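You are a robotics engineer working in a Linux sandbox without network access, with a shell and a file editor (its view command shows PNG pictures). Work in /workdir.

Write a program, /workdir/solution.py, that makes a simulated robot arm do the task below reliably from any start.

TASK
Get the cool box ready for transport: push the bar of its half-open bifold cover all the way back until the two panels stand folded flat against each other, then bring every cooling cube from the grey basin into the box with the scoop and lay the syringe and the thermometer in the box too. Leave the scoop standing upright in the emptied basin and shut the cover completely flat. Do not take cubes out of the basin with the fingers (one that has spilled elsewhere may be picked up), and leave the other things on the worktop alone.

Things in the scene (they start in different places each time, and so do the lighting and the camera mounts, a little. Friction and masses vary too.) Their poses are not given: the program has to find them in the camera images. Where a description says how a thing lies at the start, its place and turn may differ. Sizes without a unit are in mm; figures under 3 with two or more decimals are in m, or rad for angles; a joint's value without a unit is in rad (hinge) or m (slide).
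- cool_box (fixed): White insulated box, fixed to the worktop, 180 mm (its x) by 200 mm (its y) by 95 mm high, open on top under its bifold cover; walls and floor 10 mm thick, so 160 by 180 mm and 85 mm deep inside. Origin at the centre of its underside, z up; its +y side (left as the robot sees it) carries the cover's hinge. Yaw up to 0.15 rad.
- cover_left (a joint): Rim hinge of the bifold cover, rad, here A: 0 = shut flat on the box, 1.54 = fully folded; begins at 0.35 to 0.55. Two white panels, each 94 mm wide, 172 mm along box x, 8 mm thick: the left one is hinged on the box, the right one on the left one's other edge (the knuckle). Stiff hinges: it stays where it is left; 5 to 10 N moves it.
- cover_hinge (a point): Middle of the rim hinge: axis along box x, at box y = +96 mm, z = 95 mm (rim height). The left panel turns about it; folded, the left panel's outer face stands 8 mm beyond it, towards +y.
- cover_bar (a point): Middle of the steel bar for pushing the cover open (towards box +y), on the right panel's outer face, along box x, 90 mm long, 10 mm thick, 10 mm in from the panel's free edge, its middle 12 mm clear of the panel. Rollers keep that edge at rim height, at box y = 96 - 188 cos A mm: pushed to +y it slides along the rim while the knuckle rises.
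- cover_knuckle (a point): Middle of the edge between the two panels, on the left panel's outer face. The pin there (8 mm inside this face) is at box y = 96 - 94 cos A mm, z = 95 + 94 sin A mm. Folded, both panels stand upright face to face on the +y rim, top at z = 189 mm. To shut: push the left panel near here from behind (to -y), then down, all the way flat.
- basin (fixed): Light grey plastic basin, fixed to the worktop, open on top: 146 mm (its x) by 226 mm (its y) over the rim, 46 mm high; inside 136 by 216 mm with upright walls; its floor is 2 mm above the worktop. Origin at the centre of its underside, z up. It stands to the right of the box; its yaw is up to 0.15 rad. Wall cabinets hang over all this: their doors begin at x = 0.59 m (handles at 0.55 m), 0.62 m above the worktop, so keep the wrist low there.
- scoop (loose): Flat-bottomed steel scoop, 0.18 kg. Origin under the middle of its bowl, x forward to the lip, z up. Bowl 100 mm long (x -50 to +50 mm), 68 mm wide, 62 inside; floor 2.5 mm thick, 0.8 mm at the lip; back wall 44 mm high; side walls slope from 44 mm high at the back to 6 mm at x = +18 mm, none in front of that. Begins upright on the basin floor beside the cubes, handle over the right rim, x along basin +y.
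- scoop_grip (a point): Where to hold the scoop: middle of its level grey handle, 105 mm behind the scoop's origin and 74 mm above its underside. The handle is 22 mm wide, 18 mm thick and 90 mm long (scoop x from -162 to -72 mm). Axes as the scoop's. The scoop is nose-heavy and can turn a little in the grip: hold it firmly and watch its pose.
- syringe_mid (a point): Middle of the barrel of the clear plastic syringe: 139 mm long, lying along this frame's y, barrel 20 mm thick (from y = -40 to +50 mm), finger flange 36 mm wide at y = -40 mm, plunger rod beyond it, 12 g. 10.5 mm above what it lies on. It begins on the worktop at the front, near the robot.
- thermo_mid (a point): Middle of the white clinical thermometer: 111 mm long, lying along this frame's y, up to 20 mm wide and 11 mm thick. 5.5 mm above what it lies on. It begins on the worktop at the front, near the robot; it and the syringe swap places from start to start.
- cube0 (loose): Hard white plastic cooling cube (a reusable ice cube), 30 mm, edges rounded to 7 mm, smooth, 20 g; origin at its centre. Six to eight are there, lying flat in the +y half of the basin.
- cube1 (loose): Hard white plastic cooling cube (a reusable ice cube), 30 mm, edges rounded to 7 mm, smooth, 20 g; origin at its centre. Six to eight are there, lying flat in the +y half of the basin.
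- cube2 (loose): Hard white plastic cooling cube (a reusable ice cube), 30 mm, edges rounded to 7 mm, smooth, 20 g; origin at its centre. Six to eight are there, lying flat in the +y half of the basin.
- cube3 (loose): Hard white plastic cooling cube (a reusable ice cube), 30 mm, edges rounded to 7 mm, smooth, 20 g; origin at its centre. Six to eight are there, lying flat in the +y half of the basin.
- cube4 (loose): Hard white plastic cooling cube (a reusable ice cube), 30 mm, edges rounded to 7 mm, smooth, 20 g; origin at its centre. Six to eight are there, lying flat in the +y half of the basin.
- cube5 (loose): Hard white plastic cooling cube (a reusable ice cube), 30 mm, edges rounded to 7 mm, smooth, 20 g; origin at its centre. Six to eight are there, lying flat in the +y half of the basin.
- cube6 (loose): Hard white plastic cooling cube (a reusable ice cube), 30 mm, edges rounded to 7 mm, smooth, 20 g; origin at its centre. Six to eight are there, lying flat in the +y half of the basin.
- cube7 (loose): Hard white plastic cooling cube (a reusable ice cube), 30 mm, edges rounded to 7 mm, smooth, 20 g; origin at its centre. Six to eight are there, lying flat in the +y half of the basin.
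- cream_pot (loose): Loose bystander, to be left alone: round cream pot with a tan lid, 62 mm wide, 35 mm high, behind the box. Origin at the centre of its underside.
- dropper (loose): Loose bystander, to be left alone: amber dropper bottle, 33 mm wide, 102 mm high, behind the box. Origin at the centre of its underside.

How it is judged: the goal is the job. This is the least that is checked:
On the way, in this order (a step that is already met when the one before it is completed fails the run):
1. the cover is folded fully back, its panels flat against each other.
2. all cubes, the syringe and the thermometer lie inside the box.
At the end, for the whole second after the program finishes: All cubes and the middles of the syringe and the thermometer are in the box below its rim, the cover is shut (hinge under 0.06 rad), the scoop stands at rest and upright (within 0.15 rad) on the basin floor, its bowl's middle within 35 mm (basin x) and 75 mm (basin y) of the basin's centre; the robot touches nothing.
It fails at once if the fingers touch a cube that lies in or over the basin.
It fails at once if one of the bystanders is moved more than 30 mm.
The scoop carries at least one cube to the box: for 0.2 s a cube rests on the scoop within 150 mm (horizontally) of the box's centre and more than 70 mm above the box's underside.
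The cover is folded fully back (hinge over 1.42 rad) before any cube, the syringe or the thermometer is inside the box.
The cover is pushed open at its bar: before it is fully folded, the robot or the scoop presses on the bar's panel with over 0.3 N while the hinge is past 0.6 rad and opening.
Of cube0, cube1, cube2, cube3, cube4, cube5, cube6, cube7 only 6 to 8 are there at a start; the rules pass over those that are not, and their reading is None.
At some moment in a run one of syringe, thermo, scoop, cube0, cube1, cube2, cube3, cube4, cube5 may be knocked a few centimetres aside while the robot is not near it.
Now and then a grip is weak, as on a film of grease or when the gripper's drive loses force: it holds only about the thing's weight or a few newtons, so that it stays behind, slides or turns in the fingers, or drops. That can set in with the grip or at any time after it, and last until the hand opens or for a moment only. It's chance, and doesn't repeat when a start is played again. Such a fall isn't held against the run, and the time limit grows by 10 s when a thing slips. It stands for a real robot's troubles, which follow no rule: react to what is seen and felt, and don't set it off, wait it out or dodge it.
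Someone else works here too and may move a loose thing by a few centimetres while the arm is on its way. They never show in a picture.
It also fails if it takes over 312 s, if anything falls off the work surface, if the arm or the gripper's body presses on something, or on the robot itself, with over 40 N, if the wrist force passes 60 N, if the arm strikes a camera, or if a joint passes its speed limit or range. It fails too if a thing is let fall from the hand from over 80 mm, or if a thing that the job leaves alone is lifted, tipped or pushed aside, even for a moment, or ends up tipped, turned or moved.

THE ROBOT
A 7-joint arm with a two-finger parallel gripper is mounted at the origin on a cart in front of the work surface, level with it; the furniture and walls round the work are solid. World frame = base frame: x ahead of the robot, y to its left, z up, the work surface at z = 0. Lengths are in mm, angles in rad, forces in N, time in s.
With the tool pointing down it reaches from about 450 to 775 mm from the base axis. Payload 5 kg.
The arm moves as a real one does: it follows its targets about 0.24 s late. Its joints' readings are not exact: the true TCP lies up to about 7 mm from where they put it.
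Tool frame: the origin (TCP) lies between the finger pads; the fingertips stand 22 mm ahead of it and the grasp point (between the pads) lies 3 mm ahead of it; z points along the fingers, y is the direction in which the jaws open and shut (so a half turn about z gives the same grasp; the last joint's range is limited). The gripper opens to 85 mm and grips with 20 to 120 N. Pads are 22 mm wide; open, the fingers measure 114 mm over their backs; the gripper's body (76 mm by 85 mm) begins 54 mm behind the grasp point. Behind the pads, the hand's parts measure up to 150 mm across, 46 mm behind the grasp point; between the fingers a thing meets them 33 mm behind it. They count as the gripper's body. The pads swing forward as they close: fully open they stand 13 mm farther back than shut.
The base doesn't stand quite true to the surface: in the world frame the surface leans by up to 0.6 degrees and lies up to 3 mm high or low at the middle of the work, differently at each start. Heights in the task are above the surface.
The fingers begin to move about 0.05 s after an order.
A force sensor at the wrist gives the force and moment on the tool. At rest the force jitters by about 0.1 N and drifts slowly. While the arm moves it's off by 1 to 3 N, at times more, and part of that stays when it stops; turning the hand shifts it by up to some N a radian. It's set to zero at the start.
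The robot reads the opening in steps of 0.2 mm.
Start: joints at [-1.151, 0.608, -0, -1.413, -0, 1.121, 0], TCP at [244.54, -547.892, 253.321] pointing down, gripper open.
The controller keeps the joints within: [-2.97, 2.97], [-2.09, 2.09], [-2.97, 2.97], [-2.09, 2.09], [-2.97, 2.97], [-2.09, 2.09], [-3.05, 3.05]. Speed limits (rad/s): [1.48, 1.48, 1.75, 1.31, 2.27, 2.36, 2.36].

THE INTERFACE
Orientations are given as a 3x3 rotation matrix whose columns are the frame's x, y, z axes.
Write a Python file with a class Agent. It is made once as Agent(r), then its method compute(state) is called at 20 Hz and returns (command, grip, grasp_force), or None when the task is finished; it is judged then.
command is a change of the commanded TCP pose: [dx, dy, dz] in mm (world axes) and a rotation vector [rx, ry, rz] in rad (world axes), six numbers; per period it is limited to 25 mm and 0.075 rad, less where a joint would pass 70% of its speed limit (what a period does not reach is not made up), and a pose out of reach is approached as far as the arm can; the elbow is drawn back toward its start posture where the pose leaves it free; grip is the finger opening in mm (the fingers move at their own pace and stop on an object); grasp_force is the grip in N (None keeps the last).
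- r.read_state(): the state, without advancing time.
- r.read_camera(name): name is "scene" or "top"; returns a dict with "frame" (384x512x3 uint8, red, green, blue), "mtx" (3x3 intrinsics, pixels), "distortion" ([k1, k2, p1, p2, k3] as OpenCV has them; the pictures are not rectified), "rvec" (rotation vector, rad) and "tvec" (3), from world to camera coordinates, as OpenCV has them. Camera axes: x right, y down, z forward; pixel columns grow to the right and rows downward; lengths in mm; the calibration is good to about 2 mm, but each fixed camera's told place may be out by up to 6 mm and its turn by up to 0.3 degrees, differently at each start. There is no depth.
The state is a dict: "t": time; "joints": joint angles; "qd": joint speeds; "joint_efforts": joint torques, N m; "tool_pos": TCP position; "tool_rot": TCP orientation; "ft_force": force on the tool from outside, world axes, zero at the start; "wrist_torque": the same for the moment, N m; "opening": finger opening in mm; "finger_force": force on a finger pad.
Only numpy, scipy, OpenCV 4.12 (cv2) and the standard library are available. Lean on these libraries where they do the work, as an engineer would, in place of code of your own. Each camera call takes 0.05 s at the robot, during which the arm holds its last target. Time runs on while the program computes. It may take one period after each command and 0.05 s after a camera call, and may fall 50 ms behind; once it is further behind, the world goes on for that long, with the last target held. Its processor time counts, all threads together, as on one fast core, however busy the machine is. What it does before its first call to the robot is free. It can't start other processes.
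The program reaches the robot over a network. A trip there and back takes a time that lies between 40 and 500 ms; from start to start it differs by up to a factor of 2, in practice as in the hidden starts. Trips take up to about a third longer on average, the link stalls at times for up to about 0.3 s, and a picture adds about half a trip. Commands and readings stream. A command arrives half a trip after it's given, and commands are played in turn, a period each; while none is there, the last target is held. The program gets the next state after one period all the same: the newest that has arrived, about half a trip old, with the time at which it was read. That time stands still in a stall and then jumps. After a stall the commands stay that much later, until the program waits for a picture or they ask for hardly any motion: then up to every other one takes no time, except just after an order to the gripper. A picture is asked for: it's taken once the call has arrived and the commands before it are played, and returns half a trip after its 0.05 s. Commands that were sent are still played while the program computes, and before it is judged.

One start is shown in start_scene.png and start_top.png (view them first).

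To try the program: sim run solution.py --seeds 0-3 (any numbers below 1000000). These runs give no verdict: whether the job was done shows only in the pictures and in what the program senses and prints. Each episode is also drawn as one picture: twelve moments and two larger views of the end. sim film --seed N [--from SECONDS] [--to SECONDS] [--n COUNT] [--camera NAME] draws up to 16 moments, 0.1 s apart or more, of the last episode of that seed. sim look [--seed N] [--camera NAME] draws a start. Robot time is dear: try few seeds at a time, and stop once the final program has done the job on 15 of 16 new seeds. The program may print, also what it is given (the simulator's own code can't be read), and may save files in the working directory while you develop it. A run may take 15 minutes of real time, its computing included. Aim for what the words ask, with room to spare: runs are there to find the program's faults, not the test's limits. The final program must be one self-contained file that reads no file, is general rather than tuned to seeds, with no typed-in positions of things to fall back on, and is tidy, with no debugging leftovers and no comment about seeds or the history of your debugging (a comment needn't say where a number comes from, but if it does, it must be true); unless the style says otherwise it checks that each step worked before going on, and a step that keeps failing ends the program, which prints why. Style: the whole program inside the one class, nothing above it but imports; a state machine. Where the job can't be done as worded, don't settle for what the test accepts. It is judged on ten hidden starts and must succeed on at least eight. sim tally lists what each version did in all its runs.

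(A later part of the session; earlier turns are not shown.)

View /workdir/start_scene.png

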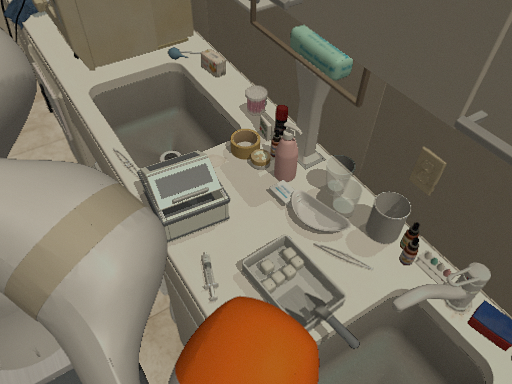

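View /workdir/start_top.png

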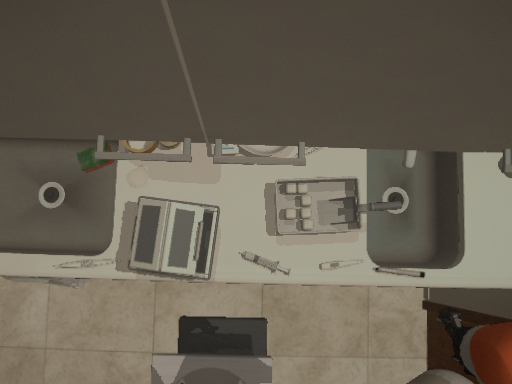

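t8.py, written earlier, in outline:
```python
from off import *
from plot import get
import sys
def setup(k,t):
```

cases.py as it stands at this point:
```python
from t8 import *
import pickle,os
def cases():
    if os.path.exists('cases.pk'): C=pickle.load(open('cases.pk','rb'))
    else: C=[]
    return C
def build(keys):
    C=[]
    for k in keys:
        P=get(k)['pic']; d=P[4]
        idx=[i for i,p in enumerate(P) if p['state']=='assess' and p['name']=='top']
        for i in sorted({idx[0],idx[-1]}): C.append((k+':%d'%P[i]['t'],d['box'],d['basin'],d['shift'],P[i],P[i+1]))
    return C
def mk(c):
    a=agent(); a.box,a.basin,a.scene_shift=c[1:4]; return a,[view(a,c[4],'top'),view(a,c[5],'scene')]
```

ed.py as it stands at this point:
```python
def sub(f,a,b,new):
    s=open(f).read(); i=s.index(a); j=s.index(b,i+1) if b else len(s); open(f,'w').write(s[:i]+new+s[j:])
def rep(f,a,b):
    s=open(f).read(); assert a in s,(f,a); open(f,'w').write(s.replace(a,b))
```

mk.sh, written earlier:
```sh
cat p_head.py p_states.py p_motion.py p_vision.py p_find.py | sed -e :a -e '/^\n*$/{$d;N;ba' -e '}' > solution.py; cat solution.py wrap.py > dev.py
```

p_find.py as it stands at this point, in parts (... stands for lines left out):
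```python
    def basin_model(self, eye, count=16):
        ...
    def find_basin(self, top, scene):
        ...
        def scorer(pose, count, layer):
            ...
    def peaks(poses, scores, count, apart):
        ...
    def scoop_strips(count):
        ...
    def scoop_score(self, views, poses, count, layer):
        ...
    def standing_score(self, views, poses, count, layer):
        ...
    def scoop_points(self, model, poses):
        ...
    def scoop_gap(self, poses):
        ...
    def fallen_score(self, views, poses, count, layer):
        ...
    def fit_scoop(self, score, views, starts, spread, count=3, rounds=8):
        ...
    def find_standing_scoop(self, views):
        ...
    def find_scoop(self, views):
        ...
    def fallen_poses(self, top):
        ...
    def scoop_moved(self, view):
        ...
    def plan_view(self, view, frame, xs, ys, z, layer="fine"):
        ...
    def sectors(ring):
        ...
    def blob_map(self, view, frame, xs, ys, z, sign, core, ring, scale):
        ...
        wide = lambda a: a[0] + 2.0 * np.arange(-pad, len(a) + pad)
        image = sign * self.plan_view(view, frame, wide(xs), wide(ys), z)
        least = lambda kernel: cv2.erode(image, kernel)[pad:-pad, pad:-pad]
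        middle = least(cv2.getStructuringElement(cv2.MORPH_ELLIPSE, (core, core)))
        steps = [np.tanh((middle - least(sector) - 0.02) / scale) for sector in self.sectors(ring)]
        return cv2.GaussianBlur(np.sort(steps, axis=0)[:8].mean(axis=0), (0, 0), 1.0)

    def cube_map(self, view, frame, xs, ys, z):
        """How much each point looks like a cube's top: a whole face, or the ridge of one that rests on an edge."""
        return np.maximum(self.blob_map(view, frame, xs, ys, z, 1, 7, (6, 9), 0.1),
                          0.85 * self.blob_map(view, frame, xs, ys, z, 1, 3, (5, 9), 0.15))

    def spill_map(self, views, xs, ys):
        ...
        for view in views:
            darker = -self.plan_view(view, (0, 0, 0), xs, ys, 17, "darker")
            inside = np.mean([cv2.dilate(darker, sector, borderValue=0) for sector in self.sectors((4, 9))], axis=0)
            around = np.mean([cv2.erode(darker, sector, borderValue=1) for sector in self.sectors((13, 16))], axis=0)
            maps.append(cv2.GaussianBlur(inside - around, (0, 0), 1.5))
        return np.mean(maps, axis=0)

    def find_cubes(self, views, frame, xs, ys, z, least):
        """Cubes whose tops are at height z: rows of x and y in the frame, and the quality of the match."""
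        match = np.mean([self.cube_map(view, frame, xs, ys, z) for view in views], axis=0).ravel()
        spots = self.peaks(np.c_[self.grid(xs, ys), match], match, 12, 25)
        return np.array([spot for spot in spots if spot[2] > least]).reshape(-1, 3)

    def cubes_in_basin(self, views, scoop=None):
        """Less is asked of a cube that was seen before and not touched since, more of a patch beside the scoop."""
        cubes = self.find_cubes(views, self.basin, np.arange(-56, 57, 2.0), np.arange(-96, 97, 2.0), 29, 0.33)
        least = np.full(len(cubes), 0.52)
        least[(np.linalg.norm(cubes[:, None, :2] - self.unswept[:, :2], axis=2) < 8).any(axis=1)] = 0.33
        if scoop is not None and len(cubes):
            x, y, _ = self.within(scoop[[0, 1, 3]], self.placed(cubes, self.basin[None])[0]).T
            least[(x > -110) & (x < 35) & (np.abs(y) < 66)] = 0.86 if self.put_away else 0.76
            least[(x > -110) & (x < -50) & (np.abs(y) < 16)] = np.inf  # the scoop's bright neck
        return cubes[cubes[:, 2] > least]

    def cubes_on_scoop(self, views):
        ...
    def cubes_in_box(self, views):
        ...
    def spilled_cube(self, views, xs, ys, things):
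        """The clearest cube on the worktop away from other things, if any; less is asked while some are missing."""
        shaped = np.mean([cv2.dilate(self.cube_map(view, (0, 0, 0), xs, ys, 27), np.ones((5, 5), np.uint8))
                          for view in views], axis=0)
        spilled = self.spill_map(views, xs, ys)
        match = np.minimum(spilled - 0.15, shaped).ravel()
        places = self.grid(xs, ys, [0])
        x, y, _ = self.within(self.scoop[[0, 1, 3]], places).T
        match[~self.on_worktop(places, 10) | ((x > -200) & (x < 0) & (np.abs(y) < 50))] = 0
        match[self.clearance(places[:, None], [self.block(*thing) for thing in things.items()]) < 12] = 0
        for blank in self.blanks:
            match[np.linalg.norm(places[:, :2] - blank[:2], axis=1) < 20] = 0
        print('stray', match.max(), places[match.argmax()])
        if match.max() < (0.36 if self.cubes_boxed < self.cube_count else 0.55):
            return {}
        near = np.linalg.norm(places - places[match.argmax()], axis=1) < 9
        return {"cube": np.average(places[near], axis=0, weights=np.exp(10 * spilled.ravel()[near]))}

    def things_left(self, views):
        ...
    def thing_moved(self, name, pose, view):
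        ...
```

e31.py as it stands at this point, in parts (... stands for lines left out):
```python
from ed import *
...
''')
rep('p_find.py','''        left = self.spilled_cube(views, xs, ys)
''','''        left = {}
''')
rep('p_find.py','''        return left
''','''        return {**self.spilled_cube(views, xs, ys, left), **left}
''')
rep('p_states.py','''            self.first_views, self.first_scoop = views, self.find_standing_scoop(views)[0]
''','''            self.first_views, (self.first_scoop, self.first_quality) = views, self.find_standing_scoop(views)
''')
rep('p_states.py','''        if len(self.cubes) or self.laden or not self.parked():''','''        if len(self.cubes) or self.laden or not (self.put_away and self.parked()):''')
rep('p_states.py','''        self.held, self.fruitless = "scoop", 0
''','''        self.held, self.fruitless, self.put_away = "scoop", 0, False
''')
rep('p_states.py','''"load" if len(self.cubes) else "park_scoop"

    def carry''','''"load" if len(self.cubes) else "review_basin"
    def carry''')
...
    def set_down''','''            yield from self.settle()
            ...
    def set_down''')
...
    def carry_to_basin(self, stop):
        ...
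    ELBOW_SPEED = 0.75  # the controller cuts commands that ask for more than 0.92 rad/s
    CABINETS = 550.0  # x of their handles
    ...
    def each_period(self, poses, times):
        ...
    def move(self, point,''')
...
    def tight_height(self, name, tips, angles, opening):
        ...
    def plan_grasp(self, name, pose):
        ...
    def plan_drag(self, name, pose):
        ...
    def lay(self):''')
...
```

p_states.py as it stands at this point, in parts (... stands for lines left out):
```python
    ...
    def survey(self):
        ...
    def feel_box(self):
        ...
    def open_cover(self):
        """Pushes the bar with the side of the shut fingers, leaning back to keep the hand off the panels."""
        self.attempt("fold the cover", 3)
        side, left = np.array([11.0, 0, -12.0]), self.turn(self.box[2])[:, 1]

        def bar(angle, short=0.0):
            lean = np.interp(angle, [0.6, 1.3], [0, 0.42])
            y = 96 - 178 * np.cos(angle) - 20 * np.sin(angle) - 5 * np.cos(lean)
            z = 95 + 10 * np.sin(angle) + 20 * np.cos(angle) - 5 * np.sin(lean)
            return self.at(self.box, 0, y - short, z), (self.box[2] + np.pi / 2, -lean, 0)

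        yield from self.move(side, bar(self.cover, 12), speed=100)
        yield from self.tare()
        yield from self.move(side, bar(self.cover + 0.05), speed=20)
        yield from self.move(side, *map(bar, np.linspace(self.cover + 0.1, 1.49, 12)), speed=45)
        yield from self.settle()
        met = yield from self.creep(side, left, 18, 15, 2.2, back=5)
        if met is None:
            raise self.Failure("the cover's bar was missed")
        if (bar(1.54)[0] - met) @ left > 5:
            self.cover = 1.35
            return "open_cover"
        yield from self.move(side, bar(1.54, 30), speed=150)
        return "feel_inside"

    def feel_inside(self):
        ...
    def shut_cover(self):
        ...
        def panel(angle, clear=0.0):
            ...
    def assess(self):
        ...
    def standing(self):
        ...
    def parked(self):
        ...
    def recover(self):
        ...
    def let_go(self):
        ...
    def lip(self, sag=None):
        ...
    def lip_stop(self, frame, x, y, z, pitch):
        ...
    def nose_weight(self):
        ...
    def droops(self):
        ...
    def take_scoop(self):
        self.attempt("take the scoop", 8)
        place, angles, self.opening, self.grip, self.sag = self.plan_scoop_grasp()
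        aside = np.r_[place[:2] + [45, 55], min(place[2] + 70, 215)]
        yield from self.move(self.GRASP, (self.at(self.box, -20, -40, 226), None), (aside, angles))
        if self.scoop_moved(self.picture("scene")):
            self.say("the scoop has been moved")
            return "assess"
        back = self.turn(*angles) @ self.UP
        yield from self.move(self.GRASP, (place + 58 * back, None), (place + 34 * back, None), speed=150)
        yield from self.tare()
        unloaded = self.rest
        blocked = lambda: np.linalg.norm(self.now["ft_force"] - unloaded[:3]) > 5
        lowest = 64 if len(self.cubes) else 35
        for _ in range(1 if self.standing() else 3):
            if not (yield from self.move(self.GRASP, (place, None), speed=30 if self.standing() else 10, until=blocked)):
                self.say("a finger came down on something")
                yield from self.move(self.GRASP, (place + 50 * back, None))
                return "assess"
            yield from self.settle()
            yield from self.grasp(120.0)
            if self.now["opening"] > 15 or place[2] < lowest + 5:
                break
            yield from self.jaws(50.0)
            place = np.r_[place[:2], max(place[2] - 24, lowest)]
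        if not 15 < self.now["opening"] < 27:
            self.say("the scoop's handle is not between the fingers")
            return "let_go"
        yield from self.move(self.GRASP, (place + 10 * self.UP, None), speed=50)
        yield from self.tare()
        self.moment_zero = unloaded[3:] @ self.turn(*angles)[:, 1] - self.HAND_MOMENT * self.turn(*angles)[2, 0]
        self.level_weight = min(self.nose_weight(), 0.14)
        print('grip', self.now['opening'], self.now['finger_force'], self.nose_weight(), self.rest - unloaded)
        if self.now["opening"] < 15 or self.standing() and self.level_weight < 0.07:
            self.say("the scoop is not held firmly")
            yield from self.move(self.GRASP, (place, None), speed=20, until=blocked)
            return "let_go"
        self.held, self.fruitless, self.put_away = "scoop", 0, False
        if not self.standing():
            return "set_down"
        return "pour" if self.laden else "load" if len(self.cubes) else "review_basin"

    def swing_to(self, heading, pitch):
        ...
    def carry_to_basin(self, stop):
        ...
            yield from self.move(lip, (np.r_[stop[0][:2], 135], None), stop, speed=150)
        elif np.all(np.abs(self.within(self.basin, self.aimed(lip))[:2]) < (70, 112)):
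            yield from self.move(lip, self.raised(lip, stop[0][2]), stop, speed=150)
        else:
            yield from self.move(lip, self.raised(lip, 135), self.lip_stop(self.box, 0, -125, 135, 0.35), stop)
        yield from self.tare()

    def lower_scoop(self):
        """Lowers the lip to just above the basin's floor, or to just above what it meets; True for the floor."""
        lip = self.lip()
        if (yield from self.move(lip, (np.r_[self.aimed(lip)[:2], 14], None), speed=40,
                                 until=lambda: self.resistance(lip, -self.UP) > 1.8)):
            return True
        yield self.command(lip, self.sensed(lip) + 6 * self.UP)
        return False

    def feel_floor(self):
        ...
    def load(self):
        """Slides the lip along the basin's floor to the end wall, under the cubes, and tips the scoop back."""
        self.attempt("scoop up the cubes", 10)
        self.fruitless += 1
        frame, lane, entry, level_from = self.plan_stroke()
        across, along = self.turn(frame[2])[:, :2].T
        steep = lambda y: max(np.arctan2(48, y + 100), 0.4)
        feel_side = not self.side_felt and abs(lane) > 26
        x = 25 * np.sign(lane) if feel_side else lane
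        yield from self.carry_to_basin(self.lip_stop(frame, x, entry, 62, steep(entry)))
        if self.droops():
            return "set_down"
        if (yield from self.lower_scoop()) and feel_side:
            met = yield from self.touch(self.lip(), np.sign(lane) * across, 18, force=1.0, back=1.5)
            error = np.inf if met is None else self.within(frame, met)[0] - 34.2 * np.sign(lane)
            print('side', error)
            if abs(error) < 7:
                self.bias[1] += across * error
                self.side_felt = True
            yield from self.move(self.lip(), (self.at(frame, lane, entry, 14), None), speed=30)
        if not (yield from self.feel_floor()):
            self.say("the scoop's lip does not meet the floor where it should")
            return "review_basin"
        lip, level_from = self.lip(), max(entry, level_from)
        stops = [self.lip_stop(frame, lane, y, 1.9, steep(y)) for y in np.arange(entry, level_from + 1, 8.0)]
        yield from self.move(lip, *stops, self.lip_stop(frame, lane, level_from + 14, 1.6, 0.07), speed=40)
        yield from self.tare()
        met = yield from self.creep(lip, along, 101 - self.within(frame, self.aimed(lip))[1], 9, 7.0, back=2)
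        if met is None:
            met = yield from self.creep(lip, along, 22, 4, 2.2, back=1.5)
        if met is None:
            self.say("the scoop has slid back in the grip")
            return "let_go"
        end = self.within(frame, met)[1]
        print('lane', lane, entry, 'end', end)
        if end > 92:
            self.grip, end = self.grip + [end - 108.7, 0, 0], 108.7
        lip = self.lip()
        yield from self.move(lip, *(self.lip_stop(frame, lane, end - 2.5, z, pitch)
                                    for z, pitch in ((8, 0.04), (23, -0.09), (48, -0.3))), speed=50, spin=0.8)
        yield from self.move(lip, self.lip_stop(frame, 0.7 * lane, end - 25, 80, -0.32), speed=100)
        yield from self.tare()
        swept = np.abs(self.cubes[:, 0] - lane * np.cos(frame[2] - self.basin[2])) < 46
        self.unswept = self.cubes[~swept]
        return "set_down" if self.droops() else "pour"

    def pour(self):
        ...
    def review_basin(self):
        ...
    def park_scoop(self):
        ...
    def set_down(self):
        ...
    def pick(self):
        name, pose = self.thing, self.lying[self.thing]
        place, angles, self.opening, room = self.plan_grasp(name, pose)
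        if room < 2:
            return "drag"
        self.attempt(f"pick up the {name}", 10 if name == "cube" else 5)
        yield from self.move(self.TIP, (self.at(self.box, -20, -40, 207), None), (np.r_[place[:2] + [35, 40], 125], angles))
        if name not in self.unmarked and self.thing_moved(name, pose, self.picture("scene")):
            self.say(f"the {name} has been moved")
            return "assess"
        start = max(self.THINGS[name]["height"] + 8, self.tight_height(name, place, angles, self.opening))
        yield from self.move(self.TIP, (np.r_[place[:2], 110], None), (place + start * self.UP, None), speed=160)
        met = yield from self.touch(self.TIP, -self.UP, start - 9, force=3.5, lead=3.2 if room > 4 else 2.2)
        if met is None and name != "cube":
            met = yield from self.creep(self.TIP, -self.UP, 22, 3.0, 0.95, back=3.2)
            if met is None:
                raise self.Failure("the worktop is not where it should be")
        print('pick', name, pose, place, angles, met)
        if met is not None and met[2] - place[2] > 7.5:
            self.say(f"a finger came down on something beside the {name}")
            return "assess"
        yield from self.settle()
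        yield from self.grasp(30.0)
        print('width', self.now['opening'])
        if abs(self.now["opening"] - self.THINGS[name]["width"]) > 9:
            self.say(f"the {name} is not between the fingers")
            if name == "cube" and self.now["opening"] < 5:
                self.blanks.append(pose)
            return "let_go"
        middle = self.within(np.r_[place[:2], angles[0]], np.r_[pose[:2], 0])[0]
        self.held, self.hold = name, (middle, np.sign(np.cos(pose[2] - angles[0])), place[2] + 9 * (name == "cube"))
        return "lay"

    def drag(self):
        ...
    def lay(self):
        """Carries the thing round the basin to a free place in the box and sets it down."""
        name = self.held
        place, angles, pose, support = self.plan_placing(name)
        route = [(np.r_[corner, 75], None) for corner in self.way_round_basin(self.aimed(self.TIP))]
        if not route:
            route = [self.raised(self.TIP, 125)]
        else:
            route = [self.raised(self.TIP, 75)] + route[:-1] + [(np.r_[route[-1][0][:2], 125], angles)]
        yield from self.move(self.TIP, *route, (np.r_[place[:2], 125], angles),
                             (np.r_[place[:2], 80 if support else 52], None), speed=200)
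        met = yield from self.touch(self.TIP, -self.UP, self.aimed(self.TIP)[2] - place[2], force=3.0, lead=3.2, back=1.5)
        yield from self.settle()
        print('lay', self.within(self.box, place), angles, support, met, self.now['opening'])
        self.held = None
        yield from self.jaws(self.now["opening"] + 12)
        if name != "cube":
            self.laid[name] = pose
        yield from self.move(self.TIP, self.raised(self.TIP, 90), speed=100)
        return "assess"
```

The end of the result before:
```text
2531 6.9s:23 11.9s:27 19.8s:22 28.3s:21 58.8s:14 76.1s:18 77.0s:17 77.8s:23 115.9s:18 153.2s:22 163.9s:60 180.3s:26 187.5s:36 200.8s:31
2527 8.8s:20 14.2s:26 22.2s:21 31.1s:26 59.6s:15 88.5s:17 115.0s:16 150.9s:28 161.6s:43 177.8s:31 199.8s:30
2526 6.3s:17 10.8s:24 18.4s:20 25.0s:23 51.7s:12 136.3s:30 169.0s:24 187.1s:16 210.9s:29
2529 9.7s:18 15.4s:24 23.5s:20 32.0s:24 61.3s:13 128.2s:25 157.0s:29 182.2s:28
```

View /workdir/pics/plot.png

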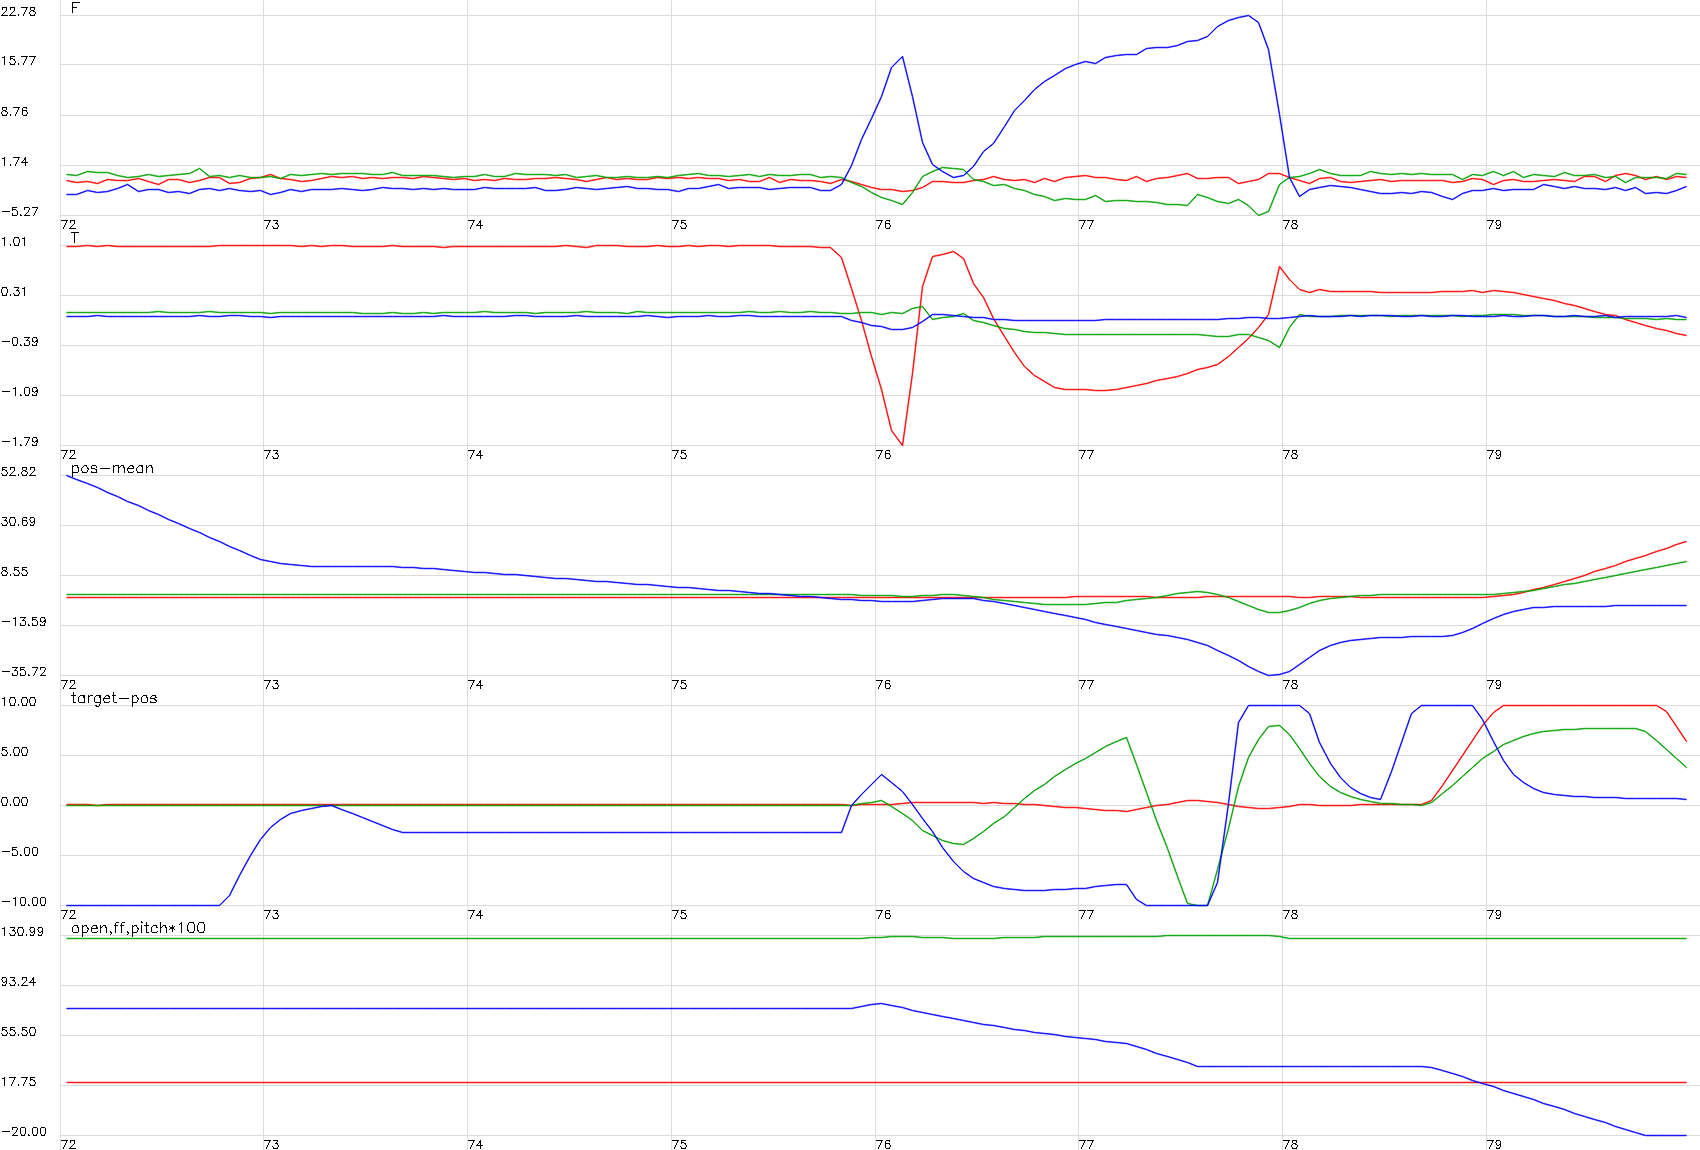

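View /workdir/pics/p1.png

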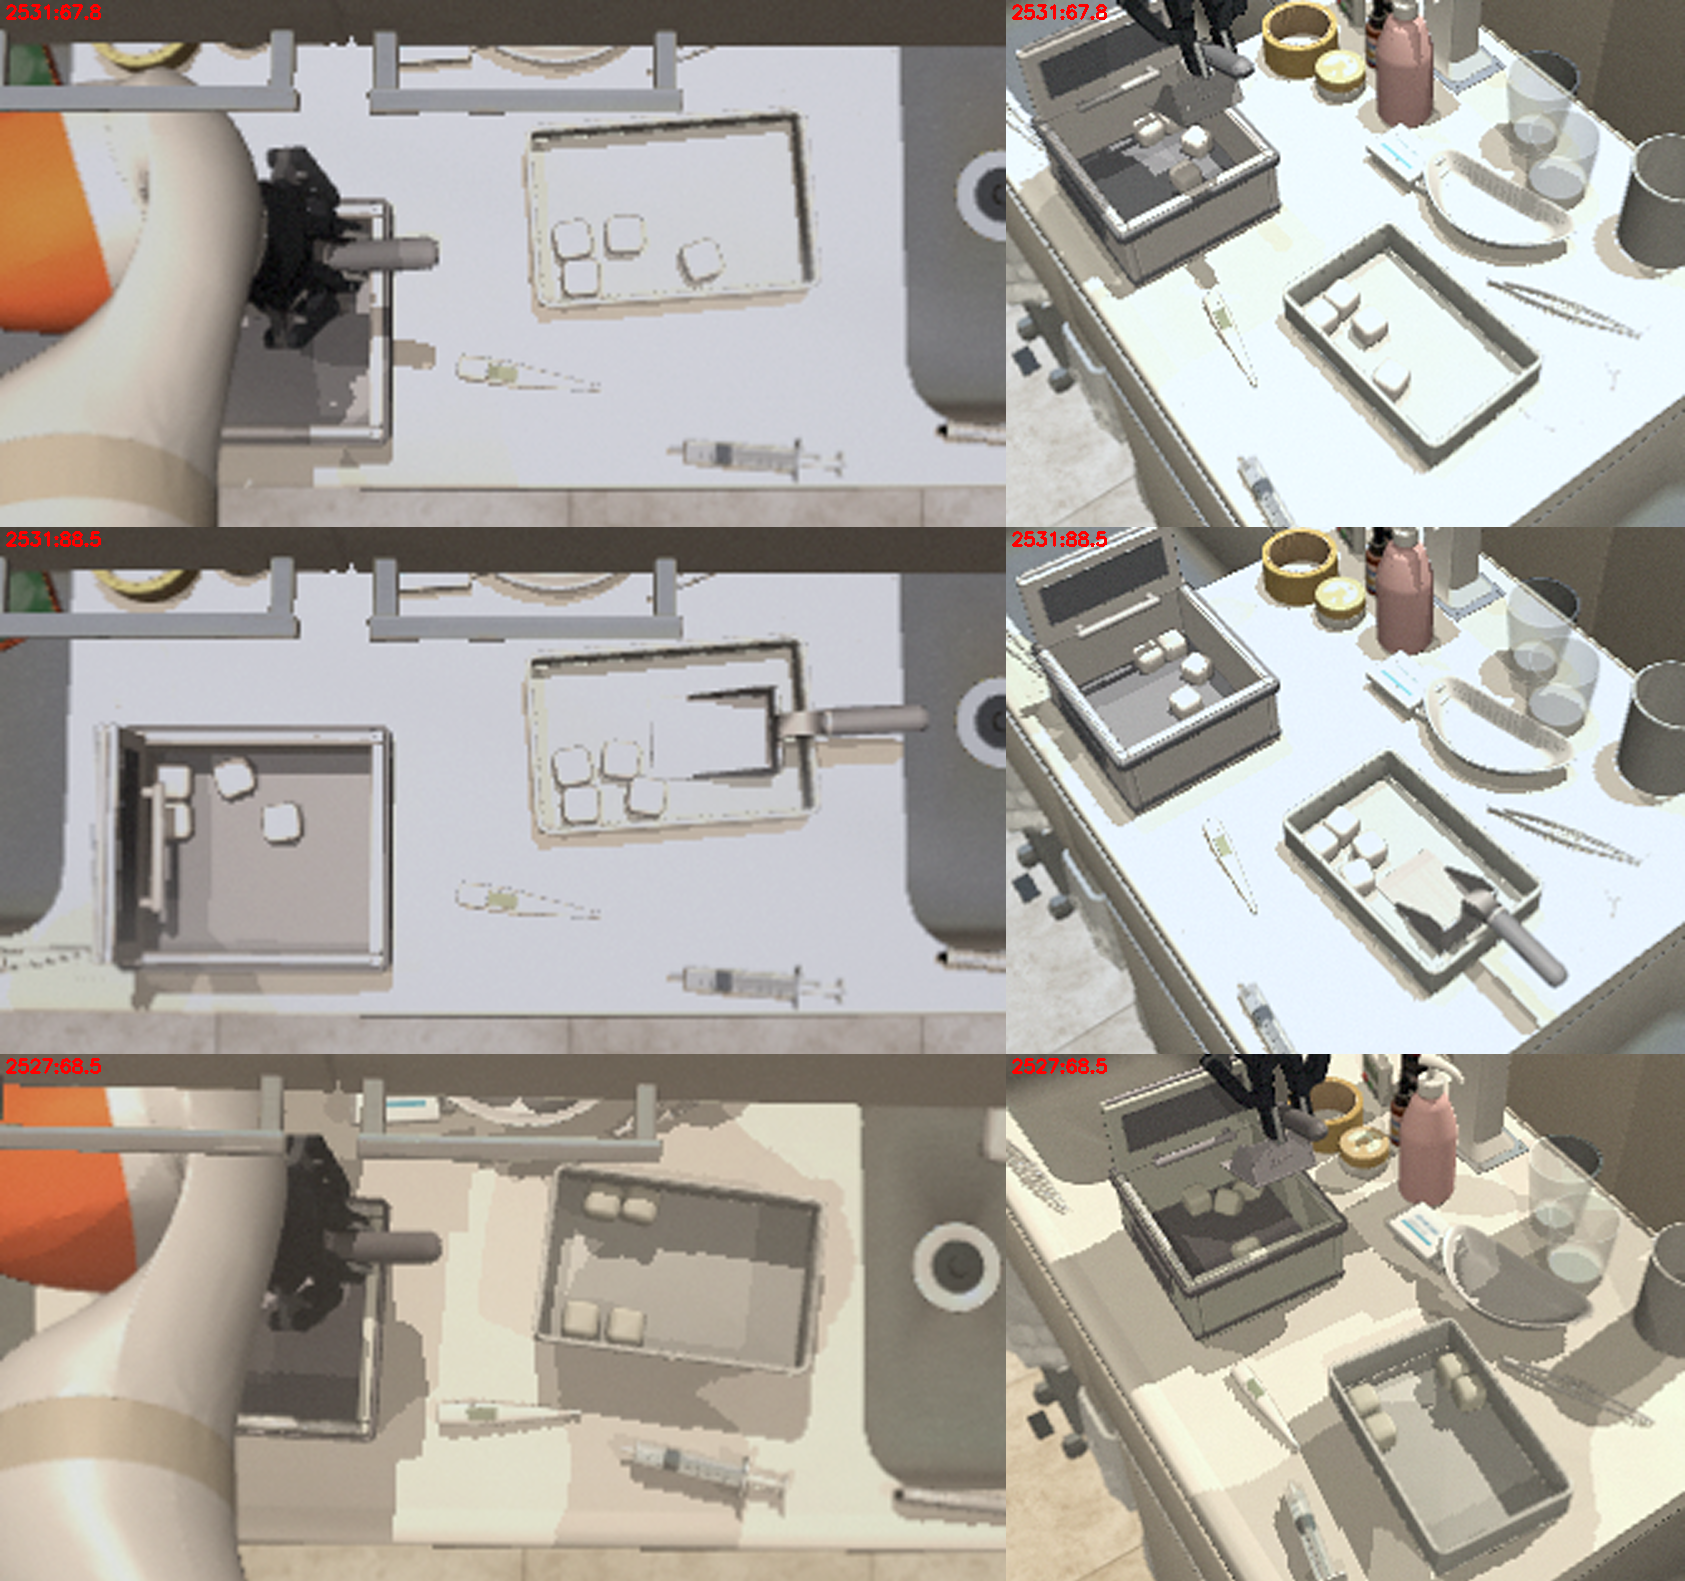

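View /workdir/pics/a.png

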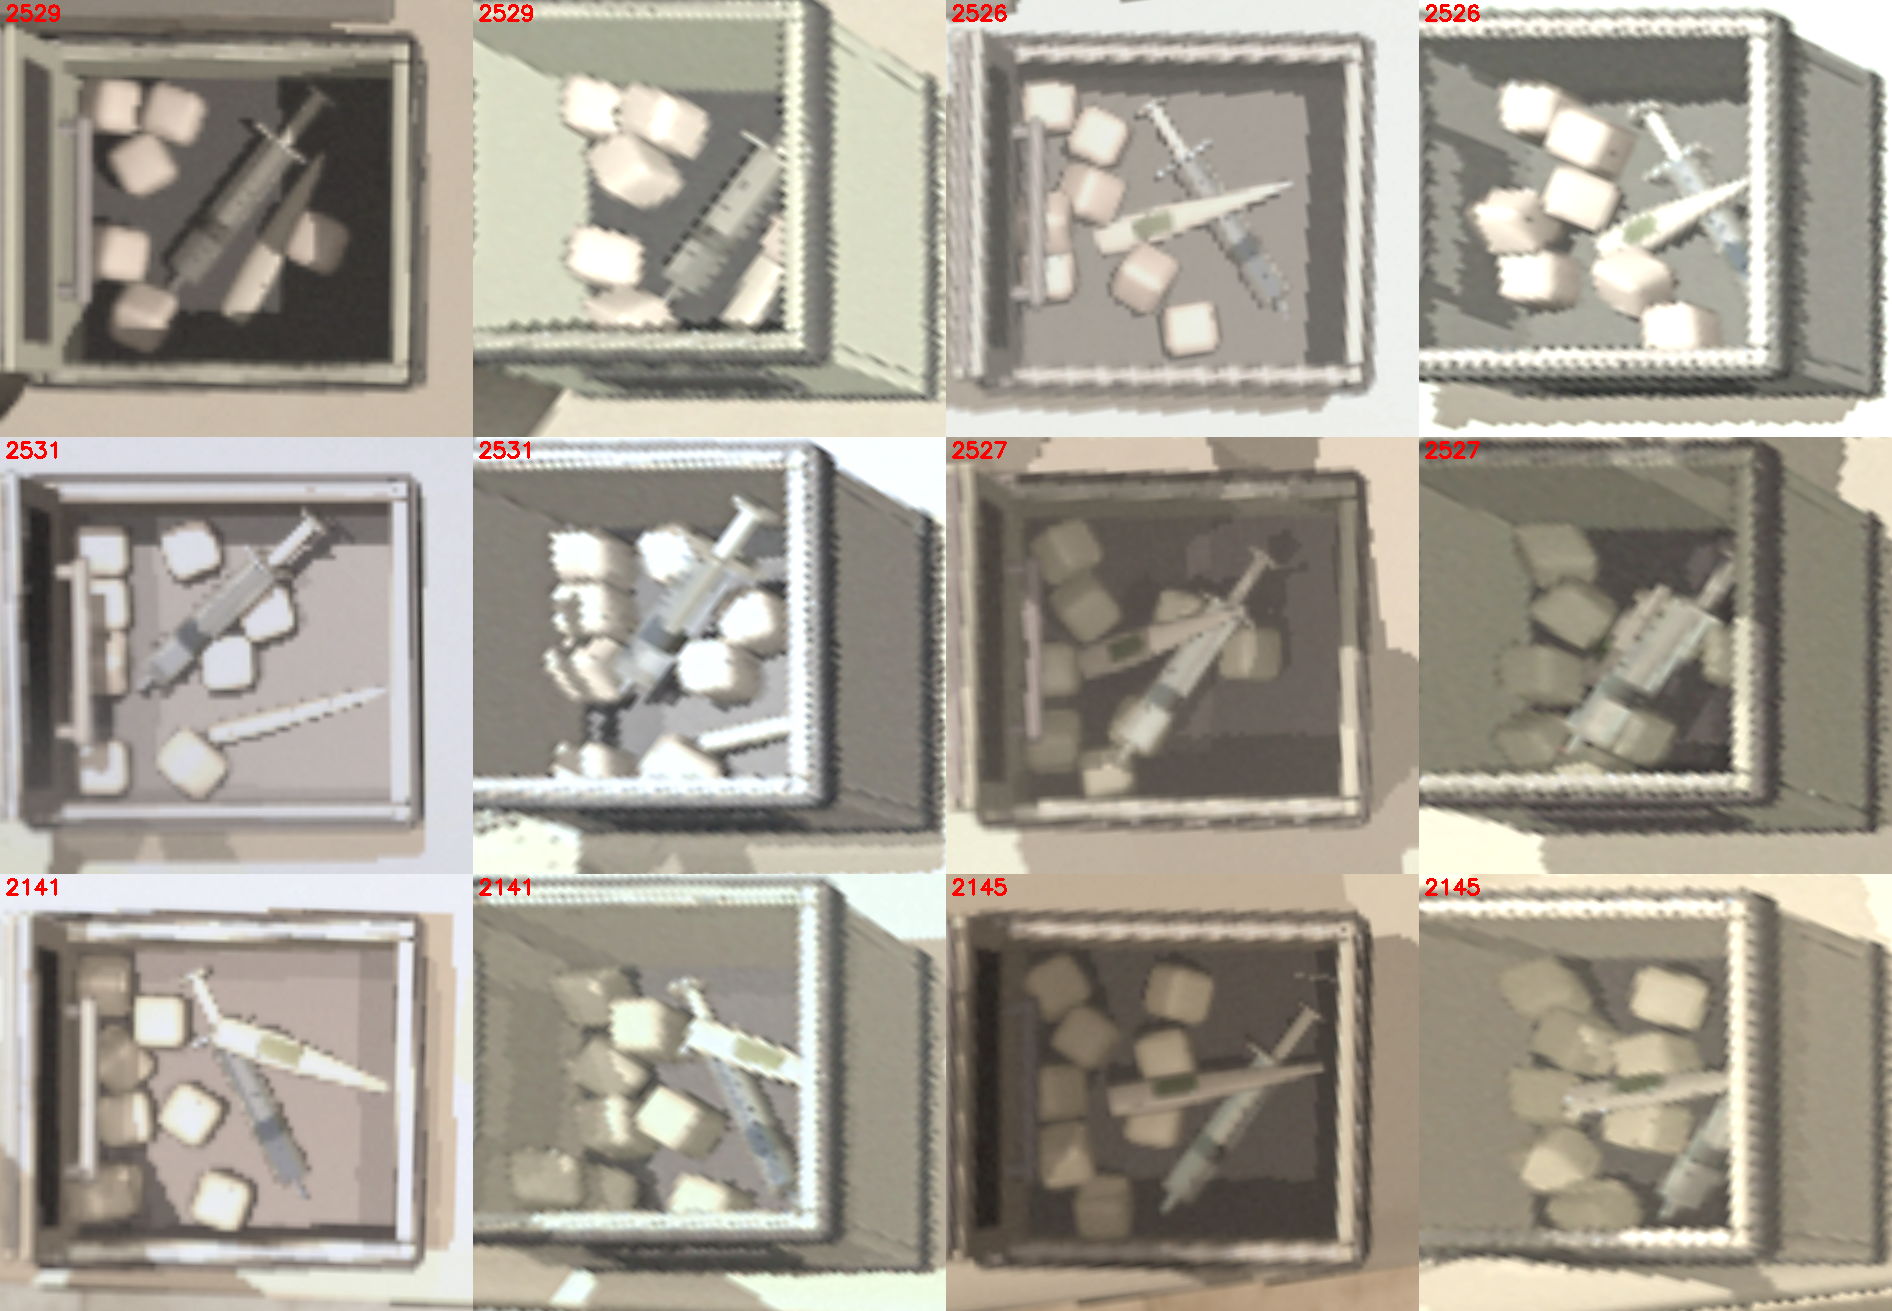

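```bash
cd /workdir && export OMP_NUM_THREADS=1; cat > t27.py <<'E'
from t8 import *
import pickle
C=[]
for k in '1539 1540 1541 1761 1971 2138 2141 2145 2529 2526 2531 2527'.split():
    P=get(k)['pic']
    for i,d in enumerate(P):
        if d['name']=='top' and (d['state']=='review_basin' or i==2): e=P[4]; C.append((k+':%d'%d['t'],e['box'],e['basin'],e['shift'],d,P[i+1]))
pickle.dump(C,open('basins.pk','wb'))
E
python3 t27.py; cat > t28.py <<'E'
from cases import *
for c in pickle.load(open('basins.pk','rb')):
    a,V=mk(c); xs,ys=np.arange(-56,57,2.),np.arange(-96,97,2.)
    r=a.find_cubes(V,a.basin,xs,ys,29,0.15)
    M=[a.cube_map(v,a.basin,xs,ys,29) for v in V]
    if c[4]['state']=='assess': r=r[r[:,1]>-30]
    print(c[0],r[:,2],' '.join('(%d,%d: %.2f %.2f)'%(x,y,*[m[int(x+56)//2,int(y+96)//2] for m in M]) for x,y,s in r if .3<s<.7))
E
python3 t28.py
```

```text
1539:33 [0.97 0.96 0.93 0.92 0.92 0.92 0.83] 
1539:69 [0.97 0.97 0.96 0.2  0.19 0.18 0.18] 
1539:93 [0.2  0.19] 
1540:35 [0.93 0.93 0.92 0.91 0.89 0.86 0.21 0.18] 
1540:75 [0.93 0.86 0.3  0.26 0.2  0.16] (48,-96: 0.31 0.29)
1540:100 [0.3  0.26] (48,-96: 0.32 0.29)
1541:36 [0.96 0.93 0.93 0.88 0.86 0.85 0.34 0.31 0.29] (48,44: 0.32 0.35) (-56,-6: 0.10 0.52)
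1541:79 [0.91 0.91 0.84 0.3  0.27 0.17] 
1541:103 [0.3  0.26 0.17] 
1761:33 [0.96 0.93 0.93 0.88 0.86 0.85 0.34 0.3  0.29] (48,44: 0.32 0.36)
1761:85 [0.9  0.89 0.83 0.3  0.27 0.18] 
1761:123 [0.3  0.27 0.18 0.15] (48,-96: 0.26 0.34)
1971:33 [0.93 0.93 0.92 0.91 0.89 0.87 0.21 0.18] 
1971:109 [0.3  0.26] 
2138:27 [0.97 0.94 0.93 0.91 0.91 0.88 0.87 0.37] (-52,48: 0.13 0.62)
2138:60 [0.97 0.91 0.76 0.17 0.16] 
2138:88 [0.76] 
2138:114 [] 
2138:164 [] 
2141:30 [0.96 0.95 0.95 0.94 0.94 0.94 0.94 0.93] 
2141:65 [0.94 0.93 0.86 0.8  0.25 0.21] 
2141:89 [0.25 0.21] 
2145:29 [0.98 0.98 0.98 0.97 0.97 0.97 0.97 0.96] 
2145:66 [0.99 0.98 0.97 0.91] 
2145:93 [0.99 0.97] 
2145:118 [] 
2529:34 [0.92 0.91 0.9  0.88 0.85 0.84 0.32 0.26] (-40,88: 0.37 0.28)
2529:70 [0.91 0.88] 
2529:99 [] 
2526:27 [0.97 0.94 0.93 0.91 0.91 0.88 0.87 0.37] (-52,48: 0.13 0.62)
2526:60 [0.97 0.91 0.76 0.17 0.16] 
2526:87 [0.76] 
2526:111 [] 
2531:30 [0.97 0.97 0.91 0.9  0.9  0.87 0.87 0.59 0.48] (-42,-24: 0.67 0.52) (-54,42: 0.31 0.65)
2531:67 [0.92 0.76 0.58 0.53 0.48 0.29 0.27 0.2 ] (-18,38: 0.63 0.52) (-42,-24: 0.64 0.42) (-54,42: 0.30 0.66)
2531:125 [0.27 0.2 ] 
2527:33 [0.98 0.98 0.97 0.97 0.96 0.96 0.96 0.95 0.37 0.36] (48,-10: 0.26 0.49) (-56,-16: 0.10 0.63)
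2527:68 [0.93 0.86 0.71 0.65 0.29 0.22 0.18] (-48,38: 0.64 0.66)
2527:97 [0.93 0.87 0.29 0.18 0.18 0.18] 
2527:123 [0.29 0.19 0.17 0.17]
```

```bash
cd /workdir && export OMP_NUM_THREADS=1; cat > t29.py <<'E'
from cases import *
C=[c for c in pickle.load(open('basins.pk','rb')) if c[4]['state']!='assess']
xs,ys=np.arange(-56,57,2.),np.arange(-96,97,2.); S=[]
for c in C:
    a,V=mk(c); S.append((a,V,a.find_cubes(V,a.basin,xs,ys,29,0.5)))
G=a.grid(xs,ys)
for core,ring,scale,z in [(7,(6,9),.1,29),(7,(6,10),.1,29),(7,(6,11),.1,29),(7,(6,9),.05,29),(7,(6,10),.05,29),(9,(6,10),.05,29),(9,(6,10),.07,29),(9,(6,11),.05,29),(9,(6,10),.03,29),(9,(6,10),.05,26)]:
    T,F,N=[],[],[]
    for a,V,true in S:
        m=np.mean([a.blob_map(v,a.basin,xs,ys,z,1,core,ring,scale) for v in V],0).ravel()
        D=np.linalg.norm(G[:,None]-true[:,:2],axis=2)
        T+=[m[d<7].max() for d in D.T]; dm=D.min(1,initial=999)
        F.append(m[dm>50].max()); N.append(m[dm>24].max())
    print(core,ring,scale,z,'true',np.sort(T)[:5],'far',np.sort(F)[-4:],'near',np.sort(N)[-3:])
E
python3 t29.py
```

```text
7 (6, 9) 0.1 29 true [0.53 0.58 0.65 0.71 0.74] far [0.15 0.15 0.15 0.16] near [0.16 0.17 0.41]
7 (6, 10) 0.1 29 true [0.54 0.59 0.67 0.72 0.74] far [0.17 0.19 0.19 0.2 ] near [0.2  0.22 0.5 ]
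7 (6, 11) 0.1 29 true [0.55 0.63 0.69 0.75 0.76] far [0.24 0.26 0.27 0.28] near [0.28 0.32 0.63]
7 (6, 9) 0.05 29 true [0.67 0.68 0.78 0.79 0.84] far [0.11 0.12 0.12 0.13] near [0.13 0.17 0.45]
7 (6, 10) 0.05 29 true [0.68 0.69 0.79 0.8  0.84] far [0.12 0.12 0.13 0.21] near [0.21 0.22 0.55]
9 (6, 10) 0.05 29 true [0.49 0.51 0.55 0.61 0.61] far [0.01 0.01 0.01 0.05] near [0.05 0.1  0.39]
9 (6, 10) 0.07 29 true [0.45 0.48 0.52 0.56 0.59] far [0.04 0.04 0.05 0.05] near [0.05 0.11 0.38]
9 (6, 11) 0.05 29 true [0.51 0.55 0.59 0.65 0.66] far [0.11 0.11 0.11 0.22] near [0.22 0.25 0.59]
9 (6, 10) 0.03 29 true [0.54 0.54 0.58 0.64 0.65] far [-0.08 -0.07 -0.06  0.03] near [0.03 0.05 0.38]
9 (6, 10) 0.05 26 true [0.41 0.45 0.52 0.57 0.61] far [0.02 0.03 0.04 0.04] near [0.04 0.08 0.43]
```

```bash
cd /workdir && export OMP_NUM_THREADS=1; cat > e32.py <<'E'
from ed import *
rep('p_find.py','def cube_map(self, view, frame, xs, ys, z):','def cube_map(self, view, frame, xs, ys, z, scale=0.1):')
rep('p_find.py','z, 1, 7, (6, 9), 0.1),','z, 1, 7, (6, 9), scale),')
rep('p_find.py','def find_cubes(self, views, frame, xs, ys, z, least):','def find_cubes(self, views, frame, xs, ys, z, least, scale=0.1):')
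rep('p_find.py','self.cube_map(view, frame, xs, ys, z) for view in views], axis=0).ravel()','self.cube_map(view, frame, xs, ys, z, scale) for view in views], axis=0).ravel()')
rep('p_find.py','''        cubes = self.find_cubes(views, self.basin, np.arange(-56, 57, 2.0), np.arange(-96, 97, 2.0), 29, 0.33)
        least = np.full(len(cubes), 0.52)
''','''        scale, usual = (0.05, 0.47) if scoop is None else (0.1, 0.52)
        cubes = self.find_cubes(views, self.basin, np.arange(-56, 57, 2.0), np.arange(-96, 97, 2.0), 29, 0.33, scale)
        least = np.full(len(cubes), usual)
''')
rep('p_find.py','(0.36 if self.cubes_boxed','(0.42 if self.cubes_boxed')
sub('p_states.py','''        if (yield from self.lower_scoop()) and feel_side:''','''        yield from self.tare()
        met = yield from self.creep(lip, along, 101''','''        lowered = yield from self.lower_scoop()
        if lowered and feel_side:
            met = yield from self.touch(self.lip(), np.sign(lane) * across, 18, force=1.0, back=1.5)
            error = np.inf if met is None else self.within(frame, met)[0] - 34.2 * np.sign(lane)
            print('side', error)
            if abs(error) < 7:
                self.bias[1] += across * error
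                self.side_felt = True
            yield from self.move(self.lip(), (self.at(frame, lane, entry, 14), None), speed=30)
        if lowered and entry < level_from - 8:
            sweep = np.r_[np.arange(entry, level_from, 8.0), level_from + 4, level_from]
            yield from self.move(self.lip(), *(self.lip_stop(frame, lane, y, 14, steep(y)) for y in sweep), speed=40)
        if not (lowered and (yield from self.feel_floor())):
            self.say("the scoop's lip does not meet the floor where it should")
            return "review_basin"
        lip = self.lip()
        y = self.within(frame, self.aimed(lip))[1]
        yield from self.move(lip, self.lip_stop(frame, lane, y + 1, 1.9, steep(y)),
                             self.lip_stop(frame, lane, y + 14, 1.6, 0.07), speed=40)
''')
rep('p_states.py','force=3.5, lead=3.2 if room > 4 else 2.2)','force=3.5, lead=1.6)')
rep('p_states.py','22, 3.0, 0.95, back=3.2)','22, 3.0, 1.05, back=3.2)')
rep('p_states.py','80 if support else 52], None)','80 if support and self.laid else 62 if support else 52], None)')
rep('p_states.py','force=3.0, lead=3.2, back=1.5)','force=3.0, lead=1.6, back=1.5)')
E
python3 e32.py; sh mk.sh; grep -n "lower_scoop" -A8 p_states.py | sed -n 1,12p; cat hook.py plan1.py; ls plan*.py; grep -h "^seed\|log \|box \[" r3.txt | cut -c1-150
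```

```text
247:    def lower_scoop(self):
248-        """Lowers the lip to just above the basin's floor, or to just above what it meets; True for the floor."""
249-        lip = self.lip()
250-        if (yield from self.move(lip, (np.r_[self.aimed(lip)[:2], 14], None), speed=40,
251-                                 until=lambda: self.resistance(lip, -self.UP) > 1.8)):
252-            return True
253-        yield self.command(lip, self.sensed(lip) + 6 * self.UP)
254-        return False
255-
--
282:        lowered = yield from self.lower_scoop()
283-        if lowered and feel_side:


_Log = Agent
class Agent(_Log):
    """Test only: opens the fingers a little at a chosen moment to imitate a lost grip."""
    def compute(s, st):
        out = super().compute(st)
        if out is None: return out
        if not hasattr(s, '_plan'):
            s._plan, s._t0, s._st = None, 0, None
        if s._plan is None and s.box is not None:
            s._plan = list(PLAN[min(PLAN, key=lambda k: abs(k[0]-s.box[0])+abs(k[1]-s.box[1]))]); s._until = None
        if s.state != s._st: s._st, s._t0 = s.state, st['t']
        if s._plan and s._until is None and s.state == s._plan[0][0] and s.tries[s._plan[0][1]] >= s._plan[0][2] and st['t']-s._t0 >= s._plan[0][3]:
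            s._until, s._w = st['t']+s._plan[0][4], st['opening']+s._plan[0][5]; print('HOOK', st['t'], s._plan.pop(0))
        if s._until is not None:
            if st['t'] < s._until: return out[0], s._w, 20.
            s._until = None
        return out
PLAN={(481,136):[('lay','pick up the syringe',1,.5,.5,5),('lay','pick up the thermometer',1,.9,.5,5)],(512,106):[('pour','pour',1,3.6,.6,4)],(514,124):[('pour','pour',2,4.8,.6,4)],(499,146):[('pour','pour',1,0.9,.15,2.2)]}
plan1.py
seed 1: ran (208.67 s, 3.18 s of it while the program computed)
    log 224186_1970
    bias [ 6.81 -8.84  3.36] box [481.47 136.39   0.13]
seed 2: ran (189.01 s, 15.18 s of it while the program computed)
    log 224185_1968
    bias [-2.22 -4.47  3.12] box [512.31 105.78  -0.12]
seed 3: ran (220.74 s, 5.75 s of it while the program computed)
    log 224185_1967
    bias [3.45 2.92 1.  ] box [514.16 124.12   0.03]
seed 4: stopped at 174.81 s: the force at the wrist passed 60 N (174.81 s, 4.38 s of it while the program computed)
    log 224185_1971
    bias [ 7.25 -3.26  6.22] box [499.46 146.13  -0.13]
seed 1 drawn, picture: /workdir/pics/film_28_1.png
seed 2 drawn, picture: /workdir/pics/film_28_2.png
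seed 3 drawn, picture: /workdir/pics/film_28_3.png
seed 4 drawn, picture: /workdir/pics/film_28_4.png
```

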